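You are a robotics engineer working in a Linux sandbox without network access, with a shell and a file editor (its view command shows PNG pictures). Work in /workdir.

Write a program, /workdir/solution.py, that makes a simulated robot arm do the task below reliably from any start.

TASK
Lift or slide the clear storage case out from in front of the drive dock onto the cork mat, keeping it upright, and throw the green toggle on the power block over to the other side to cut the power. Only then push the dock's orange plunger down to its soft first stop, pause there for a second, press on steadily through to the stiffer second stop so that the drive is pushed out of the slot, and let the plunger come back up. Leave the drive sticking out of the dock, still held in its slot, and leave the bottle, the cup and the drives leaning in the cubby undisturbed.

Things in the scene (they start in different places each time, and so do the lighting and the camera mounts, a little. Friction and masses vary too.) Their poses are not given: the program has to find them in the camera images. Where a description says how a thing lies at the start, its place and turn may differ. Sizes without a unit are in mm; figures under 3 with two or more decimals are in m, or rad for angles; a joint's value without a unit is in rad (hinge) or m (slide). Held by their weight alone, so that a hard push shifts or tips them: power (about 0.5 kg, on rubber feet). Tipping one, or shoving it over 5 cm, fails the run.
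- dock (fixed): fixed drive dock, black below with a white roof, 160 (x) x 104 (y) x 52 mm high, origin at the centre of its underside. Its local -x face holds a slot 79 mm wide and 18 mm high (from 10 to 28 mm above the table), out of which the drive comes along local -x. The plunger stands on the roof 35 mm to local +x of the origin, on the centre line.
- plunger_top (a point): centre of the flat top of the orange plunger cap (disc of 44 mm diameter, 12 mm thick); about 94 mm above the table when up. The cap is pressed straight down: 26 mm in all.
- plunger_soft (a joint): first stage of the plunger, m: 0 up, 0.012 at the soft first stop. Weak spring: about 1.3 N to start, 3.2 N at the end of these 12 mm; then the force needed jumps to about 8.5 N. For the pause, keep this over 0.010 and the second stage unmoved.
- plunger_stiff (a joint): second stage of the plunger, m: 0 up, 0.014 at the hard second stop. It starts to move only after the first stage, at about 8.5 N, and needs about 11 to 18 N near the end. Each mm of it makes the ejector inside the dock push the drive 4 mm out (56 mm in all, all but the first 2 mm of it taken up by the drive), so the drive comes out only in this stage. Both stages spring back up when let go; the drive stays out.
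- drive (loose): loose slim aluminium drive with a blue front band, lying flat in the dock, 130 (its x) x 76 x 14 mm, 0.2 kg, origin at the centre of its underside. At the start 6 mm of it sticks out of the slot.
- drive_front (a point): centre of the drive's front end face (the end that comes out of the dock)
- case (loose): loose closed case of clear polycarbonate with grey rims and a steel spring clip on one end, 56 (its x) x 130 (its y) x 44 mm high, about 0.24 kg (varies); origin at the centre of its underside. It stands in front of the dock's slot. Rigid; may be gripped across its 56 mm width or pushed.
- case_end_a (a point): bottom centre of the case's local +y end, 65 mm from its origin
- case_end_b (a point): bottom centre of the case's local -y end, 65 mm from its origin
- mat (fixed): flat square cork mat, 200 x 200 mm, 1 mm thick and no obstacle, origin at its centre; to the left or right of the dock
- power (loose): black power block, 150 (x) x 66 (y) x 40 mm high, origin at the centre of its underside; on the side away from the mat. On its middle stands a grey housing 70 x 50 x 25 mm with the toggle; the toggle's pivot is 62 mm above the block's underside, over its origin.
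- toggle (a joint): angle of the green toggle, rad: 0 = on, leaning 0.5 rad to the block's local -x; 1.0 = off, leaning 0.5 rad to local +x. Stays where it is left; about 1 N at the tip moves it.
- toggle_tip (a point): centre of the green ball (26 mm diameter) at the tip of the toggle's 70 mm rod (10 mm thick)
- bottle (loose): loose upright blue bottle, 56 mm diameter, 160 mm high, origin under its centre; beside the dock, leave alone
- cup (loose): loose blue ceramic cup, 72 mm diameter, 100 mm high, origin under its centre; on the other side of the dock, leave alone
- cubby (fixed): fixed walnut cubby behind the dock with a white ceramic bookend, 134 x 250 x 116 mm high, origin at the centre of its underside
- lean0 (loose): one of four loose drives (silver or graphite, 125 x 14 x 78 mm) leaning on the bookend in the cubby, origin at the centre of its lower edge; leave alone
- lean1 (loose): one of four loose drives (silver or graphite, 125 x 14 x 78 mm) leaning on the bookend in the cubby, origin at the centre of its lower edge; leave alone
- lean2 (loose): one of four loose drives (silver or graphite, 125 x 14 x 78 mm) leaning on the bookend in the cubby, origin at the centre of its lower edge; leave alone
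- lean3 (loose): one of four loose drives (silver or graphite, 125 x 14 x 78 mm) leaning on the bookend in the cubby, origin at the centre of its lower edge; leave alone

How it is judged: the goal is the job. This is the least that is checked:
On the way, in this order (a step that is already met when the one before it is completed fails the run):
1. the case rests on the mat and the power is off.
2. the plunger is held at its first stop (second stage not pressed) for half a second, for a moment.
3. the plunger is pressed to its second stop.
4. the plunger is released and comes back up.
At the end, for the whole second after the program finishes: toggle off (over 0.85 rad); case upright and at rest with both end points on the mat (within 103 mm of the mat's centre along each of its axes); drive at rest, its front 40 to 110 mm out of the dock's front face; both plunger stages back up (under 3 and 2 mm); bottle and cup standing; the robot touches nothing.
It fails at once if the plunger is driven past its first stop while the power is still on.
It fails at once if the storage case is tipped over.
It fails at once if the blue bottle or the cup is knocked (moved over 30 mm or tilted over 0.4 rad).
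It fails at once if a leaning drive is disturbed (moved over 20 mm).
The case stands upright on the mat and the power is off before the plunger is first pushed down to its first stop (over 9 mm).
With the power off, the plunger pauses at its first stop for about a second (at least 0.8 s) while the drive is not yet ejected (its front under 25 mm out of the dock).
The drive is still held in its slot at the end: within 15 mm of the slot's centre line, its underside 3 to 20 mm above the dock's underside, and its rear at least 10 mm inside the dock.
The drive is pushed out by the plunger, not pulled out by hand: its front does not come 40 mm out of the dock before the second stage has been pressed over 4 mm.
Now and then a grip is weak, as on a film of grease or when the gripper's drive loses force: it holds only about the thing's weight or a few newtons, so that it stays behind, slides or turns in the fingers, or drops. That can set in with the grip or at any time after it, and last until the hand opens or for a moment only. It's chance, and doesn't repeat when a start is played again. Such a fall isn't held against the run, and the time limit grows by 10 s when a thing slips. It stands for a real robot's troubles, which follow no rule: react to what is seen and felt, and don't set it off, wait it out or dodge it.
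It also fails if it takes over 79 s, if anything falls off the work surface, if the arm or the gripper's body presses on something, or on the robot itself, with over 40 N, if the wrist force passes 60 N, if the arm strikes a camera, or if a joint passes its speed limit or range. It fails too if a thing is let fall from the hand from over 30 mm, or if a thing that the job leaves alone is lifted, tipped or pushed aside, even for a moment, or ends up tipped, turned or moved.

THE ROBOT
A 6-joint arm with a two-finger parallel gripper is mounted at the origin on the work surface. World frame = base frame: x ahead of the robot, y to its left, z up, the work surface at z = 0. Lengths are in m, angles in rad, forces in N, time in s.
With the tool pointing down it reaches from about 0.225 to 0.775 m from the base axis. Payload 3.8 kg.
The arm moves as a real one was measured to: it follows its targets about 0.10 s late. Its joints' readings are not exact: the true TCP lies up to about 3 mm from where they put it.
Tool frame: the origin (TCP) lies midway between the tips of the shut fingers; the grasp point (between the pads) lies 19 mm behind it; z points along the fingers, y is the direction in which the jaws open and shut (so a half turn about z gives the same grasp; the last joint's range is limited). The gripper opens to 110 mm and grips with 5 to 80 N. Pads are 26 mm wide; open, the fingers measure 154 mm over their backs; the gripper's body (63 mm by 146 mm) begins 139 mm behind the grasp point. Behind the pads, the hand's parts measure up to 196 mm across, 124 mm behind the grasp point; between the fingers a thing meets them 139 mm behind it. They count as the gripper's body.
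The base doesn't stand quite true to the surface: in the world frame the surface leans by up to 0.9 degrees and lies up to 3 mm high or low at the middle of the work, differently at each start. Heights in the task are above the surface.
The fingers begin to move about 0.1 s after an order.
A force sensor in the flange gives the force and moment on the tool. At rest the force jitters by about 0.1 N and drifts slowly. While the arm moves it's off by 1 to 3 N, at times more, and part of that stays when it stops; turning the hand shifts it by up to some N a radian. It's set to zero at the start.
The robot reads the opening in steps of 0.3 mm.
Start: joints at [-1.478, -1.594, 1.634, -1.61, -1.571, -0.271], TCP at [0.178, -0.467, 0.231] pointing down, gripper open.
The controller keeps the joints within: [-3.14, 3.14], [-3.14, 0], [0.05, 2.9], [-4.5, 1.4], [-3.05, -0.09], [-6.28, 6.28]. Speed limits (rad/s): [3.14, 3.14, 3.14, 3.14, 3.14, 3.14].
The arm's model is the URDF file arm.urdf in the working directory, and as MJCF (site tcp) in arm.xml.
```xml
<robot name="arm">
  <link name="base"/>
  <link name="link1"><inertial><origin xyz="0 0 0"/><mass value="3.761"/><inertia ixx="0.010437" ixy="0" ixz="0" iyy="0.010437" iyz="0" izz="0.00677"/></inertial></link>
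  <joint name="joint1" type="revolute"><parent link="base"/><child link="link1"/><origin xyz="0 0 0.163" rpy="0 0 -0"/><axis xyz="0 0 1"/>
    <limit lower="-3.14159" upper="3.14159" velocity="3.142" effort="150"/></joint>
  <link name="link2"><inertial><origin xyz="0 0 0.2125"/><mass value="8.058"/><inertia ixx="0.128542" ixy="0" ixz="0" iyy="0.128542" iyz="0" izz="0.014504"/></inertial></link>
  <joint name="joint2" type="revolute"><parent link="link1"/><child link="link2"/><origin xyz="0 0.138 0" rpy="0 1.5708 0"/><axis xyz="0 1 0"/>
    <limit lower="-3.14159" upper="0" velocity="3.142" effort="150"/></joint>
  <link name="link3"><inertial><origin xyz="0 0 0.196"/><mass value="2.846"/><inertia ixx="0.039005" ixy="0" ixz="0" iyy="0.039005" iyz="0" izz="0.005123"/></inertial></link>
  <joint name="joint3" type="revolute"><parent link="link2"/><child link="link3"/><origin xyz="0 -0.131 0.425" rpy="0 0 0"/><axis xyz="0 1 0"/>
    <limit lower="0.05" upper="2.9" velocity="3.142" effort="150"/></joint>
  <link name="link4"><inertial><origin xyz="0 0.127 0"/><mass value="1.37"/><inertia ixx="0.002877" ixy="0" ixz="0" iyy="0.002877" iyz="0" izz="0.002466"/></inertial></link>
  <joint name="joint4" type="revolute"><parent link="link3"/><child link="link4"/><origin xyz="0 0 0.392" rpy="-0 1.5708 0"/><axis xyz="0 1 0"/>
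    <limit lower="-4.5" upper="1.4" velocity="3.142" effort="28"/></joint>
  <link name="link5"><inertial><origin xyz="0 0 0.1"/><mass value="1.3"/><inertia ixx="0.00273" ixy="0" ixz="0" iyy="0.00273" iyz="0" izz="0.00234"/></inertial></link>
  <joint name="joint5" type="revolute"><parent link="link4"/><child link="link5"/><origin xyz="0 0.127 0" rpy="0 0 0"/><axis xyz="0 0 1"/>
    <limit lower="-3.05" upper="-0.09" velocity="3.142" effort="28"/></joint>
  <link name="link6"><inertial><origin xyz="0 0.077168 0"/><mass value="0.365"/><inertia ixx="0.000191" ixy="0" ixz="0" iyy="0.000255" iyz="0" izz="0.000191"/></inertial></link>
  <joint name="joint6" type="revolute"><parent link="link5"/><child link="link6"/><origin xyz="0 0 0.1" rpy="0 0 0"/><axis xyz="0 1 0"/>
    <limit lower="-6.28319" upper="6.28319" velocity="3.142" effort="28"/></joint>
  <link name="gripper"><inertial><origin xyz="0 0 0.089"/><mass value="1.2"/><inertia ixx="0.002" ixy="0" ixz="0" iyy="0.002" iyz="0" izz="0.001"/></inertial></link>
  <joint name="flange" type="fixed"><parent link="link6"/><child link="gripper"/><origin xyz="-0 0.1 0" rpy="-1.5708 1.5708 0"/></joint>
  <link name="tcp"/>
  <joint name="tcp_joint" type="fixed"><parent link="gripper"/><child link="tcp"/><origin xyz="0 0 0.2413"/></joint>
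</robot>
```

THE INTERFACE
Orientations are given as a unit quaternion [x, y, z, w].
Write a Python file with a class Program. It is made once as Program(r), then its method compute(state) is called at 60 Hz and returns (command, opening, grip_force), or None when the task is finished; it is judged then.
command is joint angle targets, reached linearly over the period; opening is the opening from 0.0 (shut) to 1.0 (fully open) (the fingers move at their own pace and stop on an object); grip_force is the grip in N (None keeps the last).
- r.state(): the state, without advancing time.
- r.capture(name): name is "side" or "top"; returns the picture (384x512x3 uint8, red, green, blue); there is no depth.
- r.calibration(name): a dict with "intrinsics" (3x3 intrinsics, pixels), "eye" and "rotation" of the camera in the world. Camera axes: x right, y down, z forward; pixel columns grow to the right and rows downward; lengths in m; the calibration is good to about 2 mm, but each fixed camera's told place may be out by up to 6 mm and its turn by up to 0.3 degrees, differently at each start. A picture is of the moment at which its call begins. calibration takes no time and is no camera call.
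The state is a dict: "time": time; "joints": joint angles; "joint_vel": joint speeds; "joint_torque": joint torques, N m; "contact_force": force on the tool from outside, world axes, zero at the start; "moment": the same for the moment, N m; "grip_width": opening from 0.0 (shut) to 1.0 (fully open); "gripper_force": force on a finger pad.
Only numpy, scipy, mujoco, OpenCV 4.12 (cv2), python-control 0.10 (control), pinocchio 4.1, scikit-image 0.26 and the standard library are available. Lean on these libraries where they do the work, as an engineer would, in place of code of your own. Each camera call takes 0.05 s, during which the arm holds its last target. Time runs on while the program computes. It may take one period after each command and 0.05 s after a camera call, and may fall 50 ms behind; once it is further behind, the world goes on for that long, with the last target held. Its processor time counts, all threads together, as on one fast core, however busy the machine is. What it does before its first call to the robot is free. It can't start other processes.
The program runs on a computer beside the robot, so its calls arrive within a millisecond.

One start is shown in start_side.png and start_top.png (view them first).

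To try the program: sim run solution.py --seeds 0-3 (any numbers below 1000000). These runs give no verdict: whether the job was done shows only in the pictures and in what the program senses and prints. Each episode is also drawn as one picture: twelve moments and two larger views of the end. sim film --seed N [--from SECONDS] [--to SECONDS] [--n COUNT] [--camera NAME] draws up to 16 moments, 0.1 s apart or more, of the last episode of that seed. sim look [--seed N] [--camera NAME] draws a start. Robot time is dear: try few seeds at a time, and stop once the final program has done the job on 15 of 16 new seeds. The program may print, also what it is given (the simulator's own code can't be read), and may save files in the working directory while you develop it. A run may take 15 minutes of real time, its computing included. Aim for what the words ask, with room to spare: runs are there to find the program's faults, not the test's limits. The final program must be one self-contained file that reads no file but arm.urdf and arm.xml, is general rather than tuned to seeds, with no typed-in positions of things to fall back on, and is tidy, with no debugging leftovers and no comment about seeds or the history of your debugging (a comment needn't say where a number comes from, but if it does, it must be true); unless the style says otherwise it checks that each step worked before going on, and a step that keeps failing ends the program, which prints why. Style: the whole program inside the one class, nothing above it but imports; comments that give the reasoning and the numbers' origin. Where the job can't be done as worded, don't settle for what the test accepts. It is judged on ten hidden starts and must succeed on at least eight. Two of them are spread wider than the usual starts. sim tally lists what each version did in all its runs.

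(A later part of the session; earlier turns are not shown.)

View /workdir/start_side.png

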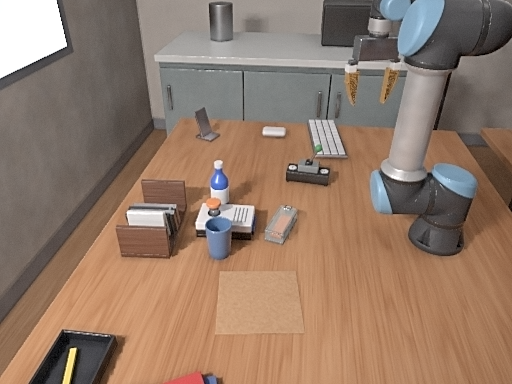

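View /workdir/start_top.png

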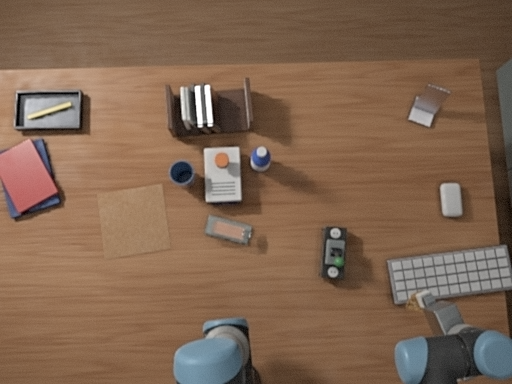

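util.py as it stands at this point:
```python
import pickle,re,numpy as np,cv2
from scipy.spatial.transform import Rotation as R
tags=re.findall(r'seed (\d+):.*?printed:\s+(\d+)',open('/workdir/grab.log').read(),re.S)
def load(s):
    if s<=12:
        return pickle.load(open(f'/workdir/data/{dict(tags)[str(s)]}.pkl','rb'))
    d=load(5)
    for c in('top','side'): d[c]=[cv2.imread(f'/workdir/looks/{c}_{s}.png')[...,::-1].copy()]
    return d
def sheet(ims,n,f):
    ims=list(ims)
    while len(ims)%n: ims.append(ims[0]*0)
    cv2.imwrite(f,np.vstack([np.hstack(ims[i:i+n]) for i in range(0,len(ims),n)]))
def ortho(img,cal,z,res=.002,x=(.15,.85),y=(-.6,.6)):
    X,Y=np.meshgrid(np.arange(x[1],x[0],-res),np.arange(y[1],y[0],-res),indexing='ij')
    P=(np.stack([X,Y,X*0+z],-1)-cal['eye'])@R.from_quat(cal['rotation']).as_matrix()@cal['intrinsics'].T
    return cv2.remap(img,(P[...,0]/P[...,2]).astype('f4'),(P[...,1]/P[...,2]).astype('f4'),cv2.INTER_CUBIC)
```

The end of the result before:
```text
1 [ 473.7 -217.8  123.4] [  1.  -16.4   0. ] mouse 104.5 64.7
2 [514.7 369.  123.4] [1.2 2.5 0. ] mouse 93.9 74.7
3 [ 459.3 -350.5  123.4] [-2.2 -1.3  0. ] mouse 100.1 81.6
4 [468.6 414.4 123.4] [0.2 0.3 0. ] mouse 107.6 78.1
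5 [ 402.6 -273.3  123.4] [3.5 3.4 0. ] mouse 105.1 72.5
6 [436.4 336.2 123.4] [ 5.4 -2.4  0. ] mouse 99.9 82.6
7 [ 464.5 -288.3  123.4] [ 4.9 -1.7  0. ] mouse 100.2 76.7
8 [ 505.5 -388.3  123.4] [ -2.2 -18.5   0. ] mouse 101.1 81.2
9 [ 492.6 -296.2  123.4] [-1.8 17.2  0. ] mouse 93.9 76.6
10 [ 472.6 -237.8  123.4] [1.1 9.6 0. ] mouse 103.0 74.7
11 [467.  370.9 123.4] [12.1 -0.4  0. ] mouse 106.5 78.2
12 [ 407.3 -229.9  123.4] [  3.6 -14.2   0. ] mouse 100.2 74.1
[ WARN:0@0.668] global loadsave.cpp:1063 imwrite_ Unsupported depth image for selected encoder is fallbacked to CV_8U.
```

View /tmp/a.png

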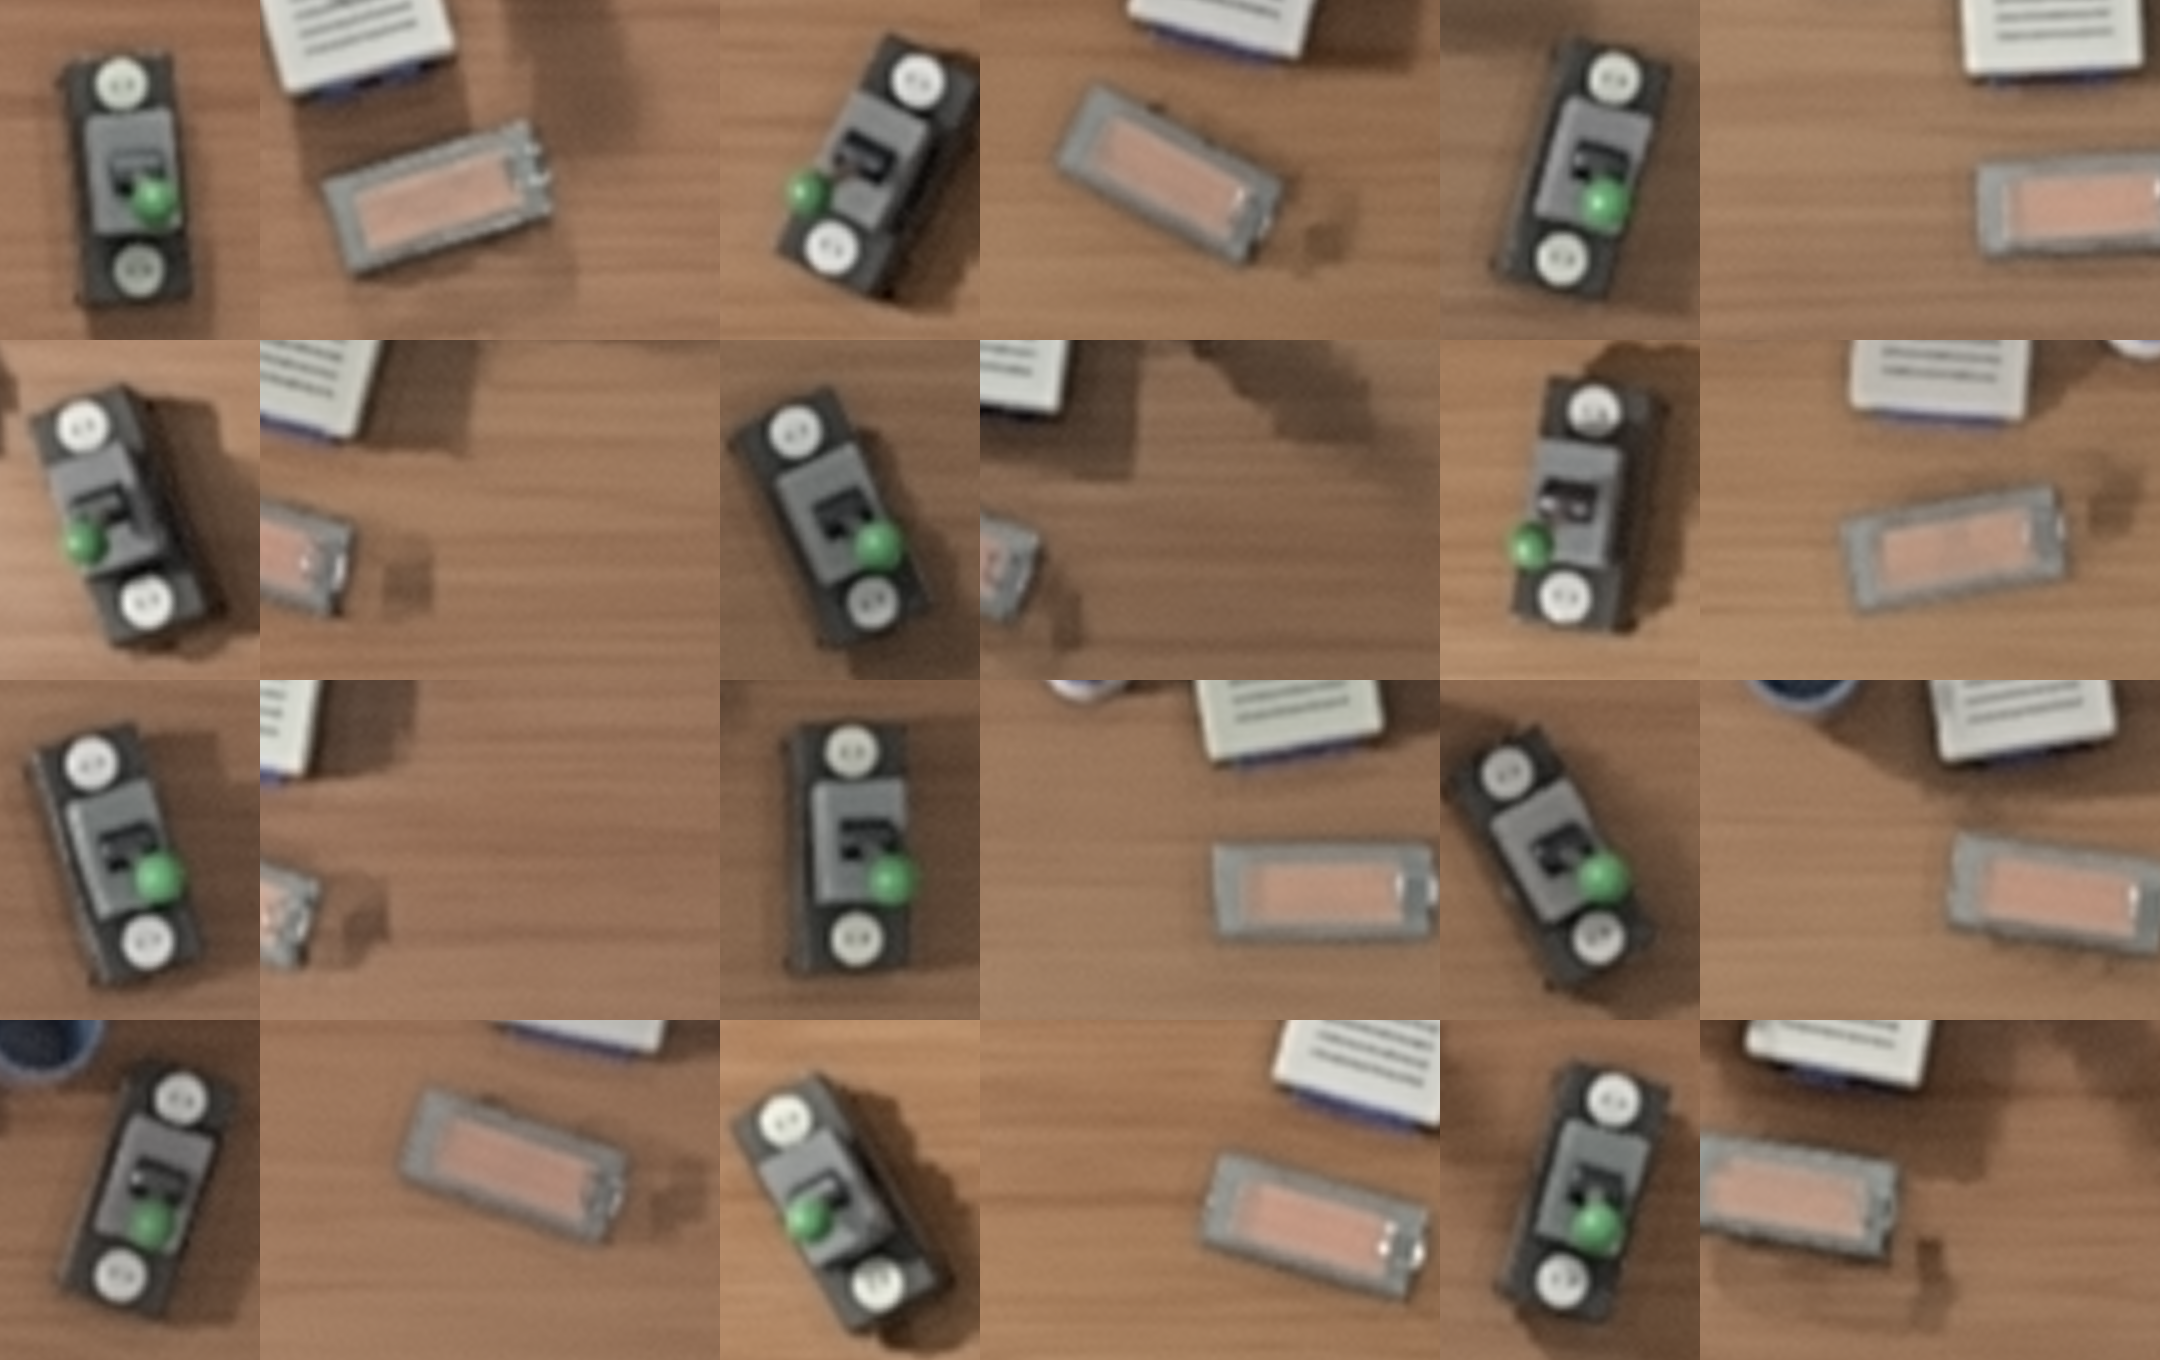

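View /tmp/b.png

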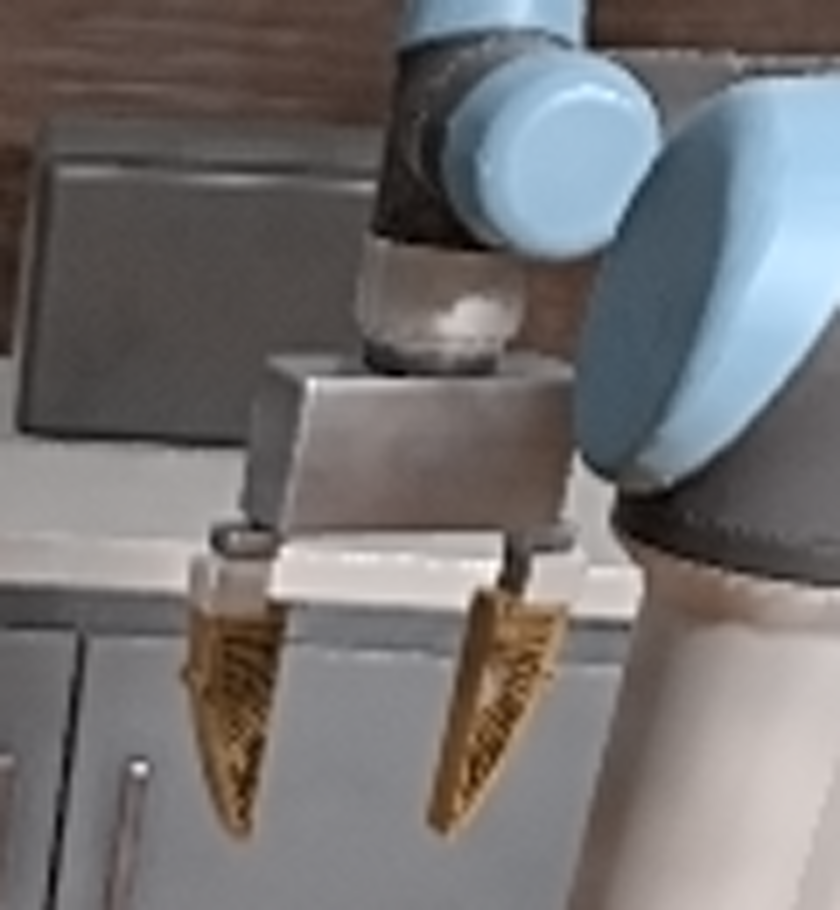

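```bash
cd /workdir; cat > vis.py <<'E'
import cv2
import mujoco
import numpy as np
from scipy import ndimage
from scipy.spatial.transform import Rotation


class Program:
    # ------------------------------------------------------------------ seeing

    @staticmethod
    def turn(yaw):
        """Plane rotation; its columns are the local x and y axes of a thing at this yaw."""
        c, s = np.cos(yaw), np.sin(yaw)
        return np.array([[c, -s], [s, c]])

    def local(self, pose, points):
        """World xy points in the frame of a pose (x, y, yaw)."""
        return (points - pose[:2]) @ self.turn(pose[2])

    def world(self, pose, points):
        """Points in the frame of a pose (x, y, yaw) as world xy."""
        return pose[:2] + np.asarray(points) @ self.turn(pose[2]).T

    def snap(self):
        """Take the top view and split it into layers that hardly depend on the lighting."""
        cal = self.robot.calibration("top")
        to_camera = Rotation.from_quat(cal["rotation"]).as_matrix().T
        self.camera = cal["intrinsics"] @ np.c_[to_camera, -to_camera @ cal["eye"]]
        # Three frames are averaged against pixel noise; the offset calms the log of dark pixels.
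        picture = np.mean([self.robot.capture("top") for _ in range(3)], axis=0)
        red, green, blue = np.log(picture.astype(np.float32) + 8).transpose(2, 0, 1)
        # Wood fills most of the picture, so the medians are those of the wood.
        self.warmth = (red - blue) / np.median(red - blue)  # blue < 0, grey 0, wood 1, orange 2
        self.light = (red + green + blue) / 3 - np.median((red + green + blue) / 3)
        self.tint = 2 * green - red - blue
        self.green = green - np.maximum(red, blue)

    def plan_view(self, layer, height, pose, half, cell):
        """Resample a layer on the level plane at a height: a square grid about a pose, with
        rows along its local x and columns along its local y. Returns the grid and its ticks."""
        n = int(half / cell)
        ticks = np.arange(-n, n + 1) * cell
        axes = self.turn(pose[2]) * cell
        corner = self.world(pose, [ticks[0], ticks[0]])
        plane = np.vstack([np.c_[axes[:, ::-1], corner], [0, 0, height], [0, 0, 1]])
        view = cv2.warpPerspective(layer, self.camera @ plane, (len(ticks), len(ticks)),
                                   flags=cv2.INTER_LINEAR | cv2.WARP_INVERSE_MAP,
                                   borderMode=cv2.BORDER_REPLICATE)
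        return view, ticks

    def search(self, layer, height, rate, around, radius, period):
        """Best pose and score of a shape within a radius of a point, coarse and then fine.
        rate(view, cell) scores each place of a plan view; period is the shape's symmetry."""
        pose, yaws = np.r_[around, 0.0], np.arange(0, period, 0.07)
        for cell in (0.004, 0.001):
            best = (-np.inf, pose)
            for yaw in yaws:
                frame = np.r_[pose[:2], yaw]
                # The largest shape reaches 0.11 m from its centre.
                view, ticks = self.plan_view(layer, height, frame, radius + 0.115, cell)
                inside = np.hypot(ticks[:, None], ticks) <= radius
                scores = np.where(inside, rate(view, cell), -np.inf)
                i, j = np.unravel_index(np.argmax(scores), scores.shape)
                if scores[i, j] > best[0]:
                    best = (scores[i, j], np.r_[self.world(frame, [ticks[i], ticks[j]]), yaw])
            score, pose = best
            radius, yaws = 0.006, pose[2] + np.linspace(-0.06, 0.06, 9)
        return pose, score

    @staticmethod
    def likeness(size, ground, *patches):
        """Rating by normalised correlation with a drawing of the given size and ground value.
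        A patch is (centre x, extents, value): two extents make a box, one a disc. In metres."""
        def rate(view, cell):
            nx, ny = (int(s / 2 / cell) for s in size)
            x, y = np.mgrid[-nx:nx + 1, -ny:ny + 1] * cell
            drawing = np.full(x.shape, float(ground))
            for at, extents, value in patches:
                if len(extents) == 2:
                    depth = np.minimum(extents[0] / 2 - abs(x - at), extents[1] / 2 - abs(y))
                else:
                    depth = extents[0] / 2 - np.hypot(x - at, y)
                # Edges are drawn 5 mm soft, as the camera shows them.
                drawing += (value - drawing) * np.clip(0.5 + depth / 0.005, 0, 1)
            scores = cv2.matchTemplate(view, drawing.astype(np.float32), cv2.TM_CCOEFF_NORMED)
            return np.pad(scores, ((nx, nx), (ny, ny)), constant_values=-1)
        return rate

    @staticmethod
    def squareness(view, cell):
        """Rating for the mat, whose colour may differ from the wood's in any direction but
        steps the same way across all four sides. The view's last layer marks usable pixels."""
        half, gap = round(0.100 / cell), round(0.004 / cell)
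        sides = []
        for axis in (0, 1):
            ahead, behind = np.roll(view, -gap, axis), np.roll(view, gap, axis)
            # Clipping keeps a short strong edge, a shadow's, from outweighing a long faint one.
            step = np.clip(ahead[..., :3] - behind[..., :3], -1, 1)
            step *= np.minimum(ahead[..., 3:], behind[..., 3:])
            step = cv2.blur(step, (2 * half - 1, 1) if axis == 0 else (1, 2 * half - 1))
            sides += [np.roll(step, half, axis), -np.roll(step, -half, axis)]
        common = sum(sides)
        common /= np.sqrt(np.einsum("ijk,ijk->ij", common, common))[..., None] + 1e-6
        # Roots favour four fair sides over one or two strong ones.
        return sum(np.sqrt(np.einsum("ijk,ijk->ij", s, common).clip(0)) for s in sides) / 4

    def find(self, name, least, *how):
        pose, score = self.search(*how)
        self.sc[name] = round(float(score), 2)
        if score < least:
            raise RuntimeError(f"cannot make out the {name} (match {score:.2f})")
        return pose

    def find_dock(self):
        """The dock is a grey-white box on wood with an orange disc; the disc pins its place."""
        layer = np.abs(self.warmth).clip(0, 2)
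        roof = self.likeness((0.19, 0.134), 1, (0, (0.160, 0.104), 0.1), (0.035, (0.044,), 1.8))
        dock = self.find("dock", 0.0, layer, 0.052, roof, self.AHEAD, 0.35, 2 * np.pi)
        cap = self.likeness((0.06, 0.06), 0.1, (0, (0.044,), 1.8))
        plunger = self.find("plunger", 0.0, layer, 0.090, cap, self.world(dock, [0.035, 0]), 0.03, 0.01)
        return np.r_[plunger[:2] - 0.035 * self.turn(dock[2])[:, 0], dock[2]]

    def find_vessels(self):
        """Places of the bottle and the cup: the bluest spot on each side of the dock."""
        def blueness(view, cell):
            return cv2.GaussianBlur(view, (0, 0), 0.018 / cell)
        layer = (-self.warmth).clip(0, 0.4)
        return [self.find("bottle or cup%d" % side, 0.0, layer, 0.09, blueness,
                          self.world(self.dock, [0, side * 0.16]), 0.11, 0.01)[:2] for side in (1, -1)]

    def find_case(self):
        """The case shows as a grey frame round a wood-coloured middle."""
        frame = self.likeness((0.076, 0.150), 1, (0, (0.058, 0.132), 0.15), (0, (0.032, 0.090), 0.8))
        return self.find("case", 0.0, self.warmth.clip(0, 1.1), 0.025, frame,
                         self.world(self.dock, [-0.16, 0]), 0.55, np.pi)

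    def find_power(self):
        """Pose of the power block (its x up to a half turn) and the ball's place along that x."""
        blobs, count = ndimage.label(self.green > 0.15)
        if not count:
            raise RuntimeError("cannot make out the toggle's ball")
        ball = blobs == 1 + np.argmax(np.bincount(blobs.ravel())[1:])
        pixel = np.r_[ndimage.center_of_mass(ball)[::-1], 1]

        def ball_at(height):
            point = np.linalg.solve(np.c_[self.camera[:, :2], self.camera[:, 2:] @ [height, 1]], pixel)
            return point[:2] / point[2]

        # Black top with the grey housing and two white sockets, measured in the top view.
        top = self.likeness((0.150, 0.060), -1, (0, (0.070, 0.050), -0.4),
                            (0.056, (0.030,), 0.7), (-0.056, (0.030,), 0.7))
        power = self.find("power block", 0.0, self.light.clip(-1, 0.5), 0.041, top, ball_at(0.125), 0.05, np.pi)
        # The ball's height depends on its lean and the other way round; a few rounds settle both.
        lean = 0.5
        for _ in range(3):
            along = self.local(power, ball_at(0.062 + 0.070 * np.cos(lean)))[0]
            lean = np.arcsin(np.clip(along / 0.070, -1, 1))
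        self.sc['lat'] = round(1e3*self.local(power, ball_at(0.062 + 0.070 * np.cos(lean)))[1],1)
        return power, lean

    def find_mat(self):
        # Each layer is scaled by a step that is typical of the mat's edge.
        usable = ndimage.binary_erosion((abs(self.warmth - 1) < 0.45) & (self.tint > -0.4), iterations=2)
        layers = np.dstack([self.light / 0.10, self.warmth / 0.10, self.tint / 0.04, usable]).astype(np.float32)
        away = -np.sign(self.local(self.dock, self.power[:2])[1])
        return self.find("mat", 0.0, layers, 0.0, self.squareness, self.world(self.dock, [-0.1, 0]) + [0, away * 0.3], 0.28, np.pi / 2)

    AHEAD = (0.5, 0.0)
E
cat > tv.py <<'E'
import sys,time,importlib
from util import *
cv2.setNumThreads(1)
P=importlib.import_module(sys.argv[1]).Program
class Rb:
    def __init__(s,d): s.d=d; s.i=0
    def calibration(s,c): return s.d['cal'][c]
    def capture(s,c): s.i+=1; return s.d[c][s.i%len(s.d[c])]
ims=[];res={}
for s in range(1,73):
    p=P.__new__(P); p.robot=Rb(load(s)); p.sc={}
    T=[time.process_time()]
    p.snap(); p.dock=p.find_dock(); T.append(time.process_time())
    v=p.find_vessels(); p.power,lean=p.find_power(); T.append(time.process_time())
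    case=p.find_case(); T.append(time.process_time()); mat=p.find_mat(); T.append(time.process_time())
    res[s]=dict(dock=p.dock,vessels=v,power=p.power,case=case,mat=mat)
    print(s,*p.sc.values(),'lean %.2f'%lean,'case',np.round(p.local(p.dock,case[:2])*1e3),np.round(np.diff(T),2))
    im=cv2.resize(p.robot.d['top'][0][...,::-1].copy(),None,fx=1.5,fy=1.5)
    def dr(pose,w,h,z,c):
        q=p.world(pose,np.array([[1,1],[1,-1],[-1,-1],[-1,1]])*[w/2,h/2]); u=np.c_[q,[z]*4,[1]*4]@p.camera.T
        cv2.polylines(im,[np.int32(((u[:,:2]/u[:,2:]+.5)*1.5-.5)*16)],True,c,1,cv2.LINE_AA,4)
    dr(p.dock,.16,.104,.052,(0,0,255)); dr(p.power,.15,.066,.04,(0,255,255)); dr(case,.056,.13,.044,(0,255,0)); dr(mat,.2,.2,0,(255,0,0))
    for q in v: dr(np.r_[q,0],.07,.07,.09,(255,255,0))
    im=im[170:440,90:600].copy(); cv2.putText(im,str(s),(5,20),0,.7,(255,255,255),2); ims.append(im)
print(p.sc.keys()); pickle.dump(res,open('res.pkl','wb'))
for i in range(3): sheet(ims[i*24:i*24+24],4,f'/tmp/v{i}.png')
E
python3 tv.py vis
```

```text
1 0.87 0.95 0.21 0.32 0.75 1.1 0.92 1.23 lean -0.35 case [-160.  -19.] [0.16 0.07 0.12 0.12]
2 0.85 0.95 0.32 0.23 0.65 3.4 0.92 1.17 lean 0.51 case [-165.   10.] [0.15 0.07 0.12 0.12]
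3 0.89 0.95 0.21 0.33 0.81 -0.5 0.92 1.09 lean 0.46 case [-157.  -18.] [0.15 0.07 0.12 0.12]
4 0.85 0.95 0.22 0.33 0.56 -2.3 0.91 1.08 lean -0.42 case [-157.    8.] [0.15 0.07 0.12 0.12]
5 0.88 0.95 0.33 0.22 0.77 -0.7 0.93 1.15 lean -0.40 case [-166.   27.] [0.15 0.07 0.12 0.12]
6 0.85 0.95 0.21 0.2 0.63 1.3 0.17 1.11 lean 0.47 case [-641.   26.] [0.15 0.06 0.12 0.12]
7 0.84 0.95 0.24 0.34 0.81 1.1 0.91 1.12 lean -0.41 case [-158.    9.] [0.15 0.07 0.12 0.12]
8 0.87 0.95 0.2 0.34 0.78 0.8 0.92 1.24 lean -0.47 case [-167.   -2.] [0.15 0.07 0.12 0.11]
9 0.88 0.95 0.32 0.22 0.75 1.7 0.16 1.19 lean -0.41 case [-471.  176.] [0.15 0.06 0.13 0.11]
10 0.85 0.95 0.2 0.31 0.85 -0.4 0.92 1.27 lean 0.47 case [-164.   20.] [0.15 0.07 0.13 0.12]
11 0.86 0.96 0.22 0.33 0.58 -2.7 0.91 1.11 lean -0.36 case [-155.    5.] [0.15 0.06 0.12 0.11]
12 0.86 0.95 0.32 0.21 0.81 -0.7 0.91 1.19 lean 0.43 case [-156.   19.] [0.15 0.07 0.12 0.12]
13 0.9 0.95 0.29 0.21 0.67 0.7 1.0 1.23 lean -0.39 case [-542.  -41.] [0.15 0.06 0.13 0.12]
14 0.88 0.96 0.22 0.33 0.82 0.8 0.93 1.2 lean 0.37 case [-161.    4.] [0.15 0.06 0.13 0.12]
15 0.88 0.95 0.21 0.26 0.82 -1.0 0.91 0.91 lean 0.37 case [-160.   26.] [0.15 0.07 0.12 0.11]
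16 0.87 0.95 0.31 0.2 0.79 4.4 0.91 1.0 lean -0.36 case [-166.   13.] [0.15 0.07 0.12 0.11]
17 0.86 0.95 0.21 0.34 0.82 -0.9 1.0 1.12 lean 0.46 case [-650.  125.] [0.15 0.07 0.12 0.12]
18 0.9 0.95 0.24 0.33 0.79 1.7 0.92 0.82 lean -0.51 case [-158.  -12.] [0.15 0.07 0.12 0.12]
19 0.87 0.95 0.18 0.3 0.56 1.6 0.89 1.18 lean 0.41 case [-162.   22.] [0.15 0.07 0.13 0.12]
20 0.88 0.95 0.33 0.24 0.87 -0.7 0.1 1.15 lean -0.49 case [-498.   58.] [0.16 0.07 0.13 0.14]
21 0.87 0.96 0.26 0.17 0.84 0.1 0.98 1.01 lean 0.47 case [-580. -203.] [0.16 0.07 0.14 0.14]
22 0.86 0.95 0.23 0.34 0.7 -0.7 0.91 1.27 lean -0.40 case [-171.   -2.] [0.15 0.07 0.12 0.12]
23 0.87 0.95 0.32 0.23 0.8 1.7 1.0 1.19 lean -0.49 case [-508. -106.] [0.15 0.07 0.13 0.12]
24 0.86 0.95 0.31 0.21 0.6 2.6 0.92 1.18 lean 0.49 case [-159.   13.] [0.15 0.07 0.12 0.12]
25 0.9 0.95 0.17 0.28 0.81 -1.4 0.99 1.02 lean 0.49 case [-647.  -32.] [0.15 0.07 0.13 0.12]
26 0.92 0.95 0.18 0.29 0.69 -2.1 0.91 1.16 lean -0.43 case [-157.  -13.] [0.15 0.07 0.13 0.12]
27 0.87 0.95 0.32 0.24 0.78 2.2 0.92 1.29 lean -0.49 case [-163.   15.] [0.15 0.07 0.13 0.12]
28 0.85 0.95 0.32 0.21 0.54 -1.4 0.91 1.22 lean -0.40 case [-160.   14.] [0.15 0.07 0.13 0.12]
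29 0.85 0.95 0.21 0.34 0.83 -2.3 0.87 1.12 lean 0.50 case [-533.  -14.] [0.15 0.07 0.13 0.12]
30 0.85 0.95 0.25 0.19 0.75 0.8 0.77 1.2 lean 0.40 case [-503.    8.] [0.15 0.07 0.12 0.12]
31 0.89 0.95 0.23 0.34 0.59 -4.0 0.92 1.23 lean -0.44 case [-153.   -7.] [0.15 0.07 0.12 0.12]
32 0.86 0.95 0.21 0.34 0.84 -1.2 0.92 1.27 lean 0.38 case [-158.    0.] [0.15 0.07 0.12 0.12]
33 0.84 0.95 0.21 0.34 0.83 -0.1 0.92 1.09 lean 0.55 case [-169.   -2.] [0.15 0.07 0.12 0.12]
34 0.86 0.95 0.19 0.2 0.86 0.7 0.89 1.09 lean -0.43 case [-159.   23.] [0.15 0.07 0.12 0.12]
35 0.87 0.96 0.18 0.27 0.72 -0.8 0.0 1.15 lean 0.49 case [-571.  272.] [0.15 0.07 0.12 0.12]
36 0.86 0.96 0.29 0.22 0.85 1.5 0.99 1.24 lean 0.44 case [-554.  -11.] [0.15 0.07 0.12 0.12]
37 0.84 0.95 0.33 0.23 0.7 0.7 0.92 1.21 lean 0.41 case [-167.  -15.] [0.15 0.07 0.12 0.12]
38 0.87 0.95 0.19 0.31 0.62 -3.0 0.13 1.18 lean -0.46 case [-526.  103.] [0.15 0.07 0.13 0.13]
39 0.88 0.96 0.21 0.32 0.54 3.7 0.9 1.23 lean 0.41 case [-153.   12.] [0.15 0.07 0.12 0.12]
40 0.87 0.95 0.31 0.2 0.8 1.6 0.93 1.18 lean -0.49 case [-160.   15.] [0.16 0.07 0.12 0.12]
41 0.82 0.95 0.31 0.21 0.53 3.2 0.92 1.3 lean 0.47 case [-166.    6.] [0.15 0.06 0.12 0.12]
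42 0.88 0.95 0.2 0.29 0.8 0.6 0.12 1.15 lean 0.47 case [-505.  104.] [0.15 0.07 0.13 0.12]
43 0.86 0.95 0.21 0.33 0.79 1.9 0.92 1.05 lean -0.52 case [-165.   -0.] [0.15 0.07 0.13 0.12]
44 0.89 0.95 0.33 0.22 0.59 -0.8 0.92 1.17 lean -0.47 case [-158.    2.] [0.15 0.07 0.13 0.12]
45 0.84 0.95 0.22 0.33 0.77 -1.5 0.92 1.28 lean 0.39 case [-165.   10.] [0.16 0.07 0.13 0.12]
46 0.87 0.95 0.32 0.26 0.84 -0.5 0.99 1.24 lean 0.47 case [-515.  188.] [0.15 0.07 0.13 0.12]
47 0.85 0.95 0.32 0.22 0.81 -1.7 0.92 1.16 lean 0.54 case [-164.   -9.] [0.16 0.07 0.13 0.12]
48 0.85 0.95 0.2 0.33 0.83 -0.4 0.99 1.2 lean 0.47 case [-502.   74.] [0.15 0.07 0.13 0.12]
49 0.89 0.95 0.14 0.2 0.83 2.4 0.91 1.08 lean -0.48 case [-161.  -14.] [0.16 0.07 0.12 0.13]
50 0.86 0.96 0.21 0.34 0.6 -0.8 1.0 1.19 lean -0.47 case [-539.  172.] [0.15 0.07 0.12 0.12]
51 0.88 0.95 0.33 0.24 0.69 1.7 0.17 1.26 lean 0.49 case [-538.    2.] [0.16 0.07 0.13 0.12]
52 0.84 0.95 0.21 0.33 0.56 3.1 0.9 1.19 lean 0.49 case [-165.   25.] [0.16 0.07 0.13 0.13]
53 0.89 0.96 0.32 0.22 0.69 -1.9 0.91 1.25 lean -0.47 case [-156.   12.] [0.16 0.07 0.13 0.12]
54 0.86 0.95 0.18 0.22 0.68 1.7 0.91 1.22 lean 0.49 case [-154.   18.] [0.16 0.07 0.13 0.13]
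55 0.9 0.95 0.32 0.21 0.64 -3.2 0.93 1.29 lean -0.49 case [-164.    3.] [0.15 0.07 0.13 0.13]
56 0.89 0.95 0.2 0.33 0.81 3.0 0.91 1.06 lean -0.46 case [-157.  -15.] [0.16 0.07 0.13 0.13]
57 0.85 0.95 0.32 0.22 0.66 -2.3 0.91 1.21 lean -0.39 case [-164.  -10.] [0.16 0.07 0.13 0.13]
58 0.89 0.95 0.19 0.26 0.82 -2.0 1.0 1.0 lean 0.44 case [-536. -174.] [0.15 0.07 0.13 0.12]
59 0.85 0.96 0.02 0.22 0.6 -2.8 0.9 1.24 lean -0.47 case [-169.   22.] [0.16 0.07 0.13 0.13]
60 0.9 0.95 0.3 0.23 0.8 1.9 0.11 0.89 lean -0.54 case [-417.  342.] [0.16 0.07 0.13 0.13]
61 0.85 0.95 0.21 0.33 0.64 2.5 0.91 1.28 lean 0.41 case [-165.   11.] [0.17 0.07 0.13 0.13]
62 0.86 0.95 0.32 0.23 0.6 -2.3 0.93 1.22 lean -0.47 case [-155.   -8.] [0.16 0.07 0.13 0.13]
63 0.84 0.95 0.27 0.21 0.64 2.9 0.69 1.2 lean 0.56 case [-693.  -14.] [0.16 0.07 0.14 0.13]
64 0.86 0.95 0.33 0.22 0.6 -1.9 0.43 1.16 lean -0.43 case [-579.   38.] [0.17 0.07 0.14 0.13]
65 0.83 0.95 0.24 0.34 0.78 -1.5 0.91 1.19 lean 0.52 case [-169.  -17.] [0.17 0.07 0.14 0.14]
66 0.85 0.95 0.22 0.33 0.8 -1.6 0.86 1.21 lean 0.52 case [-530.   66.] [0.17 0.07 0.14 0.13]
67 0.86 0.95 0.23 0.33 0.82 0.7 0.08 1.05 lean 0.51 case [-545.  161.] [0.16 0.07 0.13 0.13]
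68 0.85 0.96 0.2 0.23 0.63 -1.0 0.91 1.08 lean 0.40 case [-161.  -11.] [0.17 0.07 0.14 0.13]
69 0.89 0.95 0.17 0.18 0.69 -0.9 0.92 1.17 lean -0.41 case [-165.    8.] [0.17 0.07 0.14 0.13]
70 0.86 0.95 0.2 0.3 0.65 -1.0 0.99 1.19 lean -0.43 case [-629.  175.] [0.17 0.07 0.14 0.13]
71 0.87 0.95 0.22 0.14 0.86 1.2 1.0 0.93 lean -0.41 case [-690.  -31.] [0.17 0.07 0.14 0.13]
72 0.88 0.96 0.18 0.23 0.66 -1.6 0.1 1.05 lean -0.44 case [-594.   66.] [0.17 0.07 0.14 0.13]
dict_keys(['dock', 'plunger', 'bottle or cup1', 'bottle or cup-1', 'power block', 'lat', 'case', 'mat'])
```

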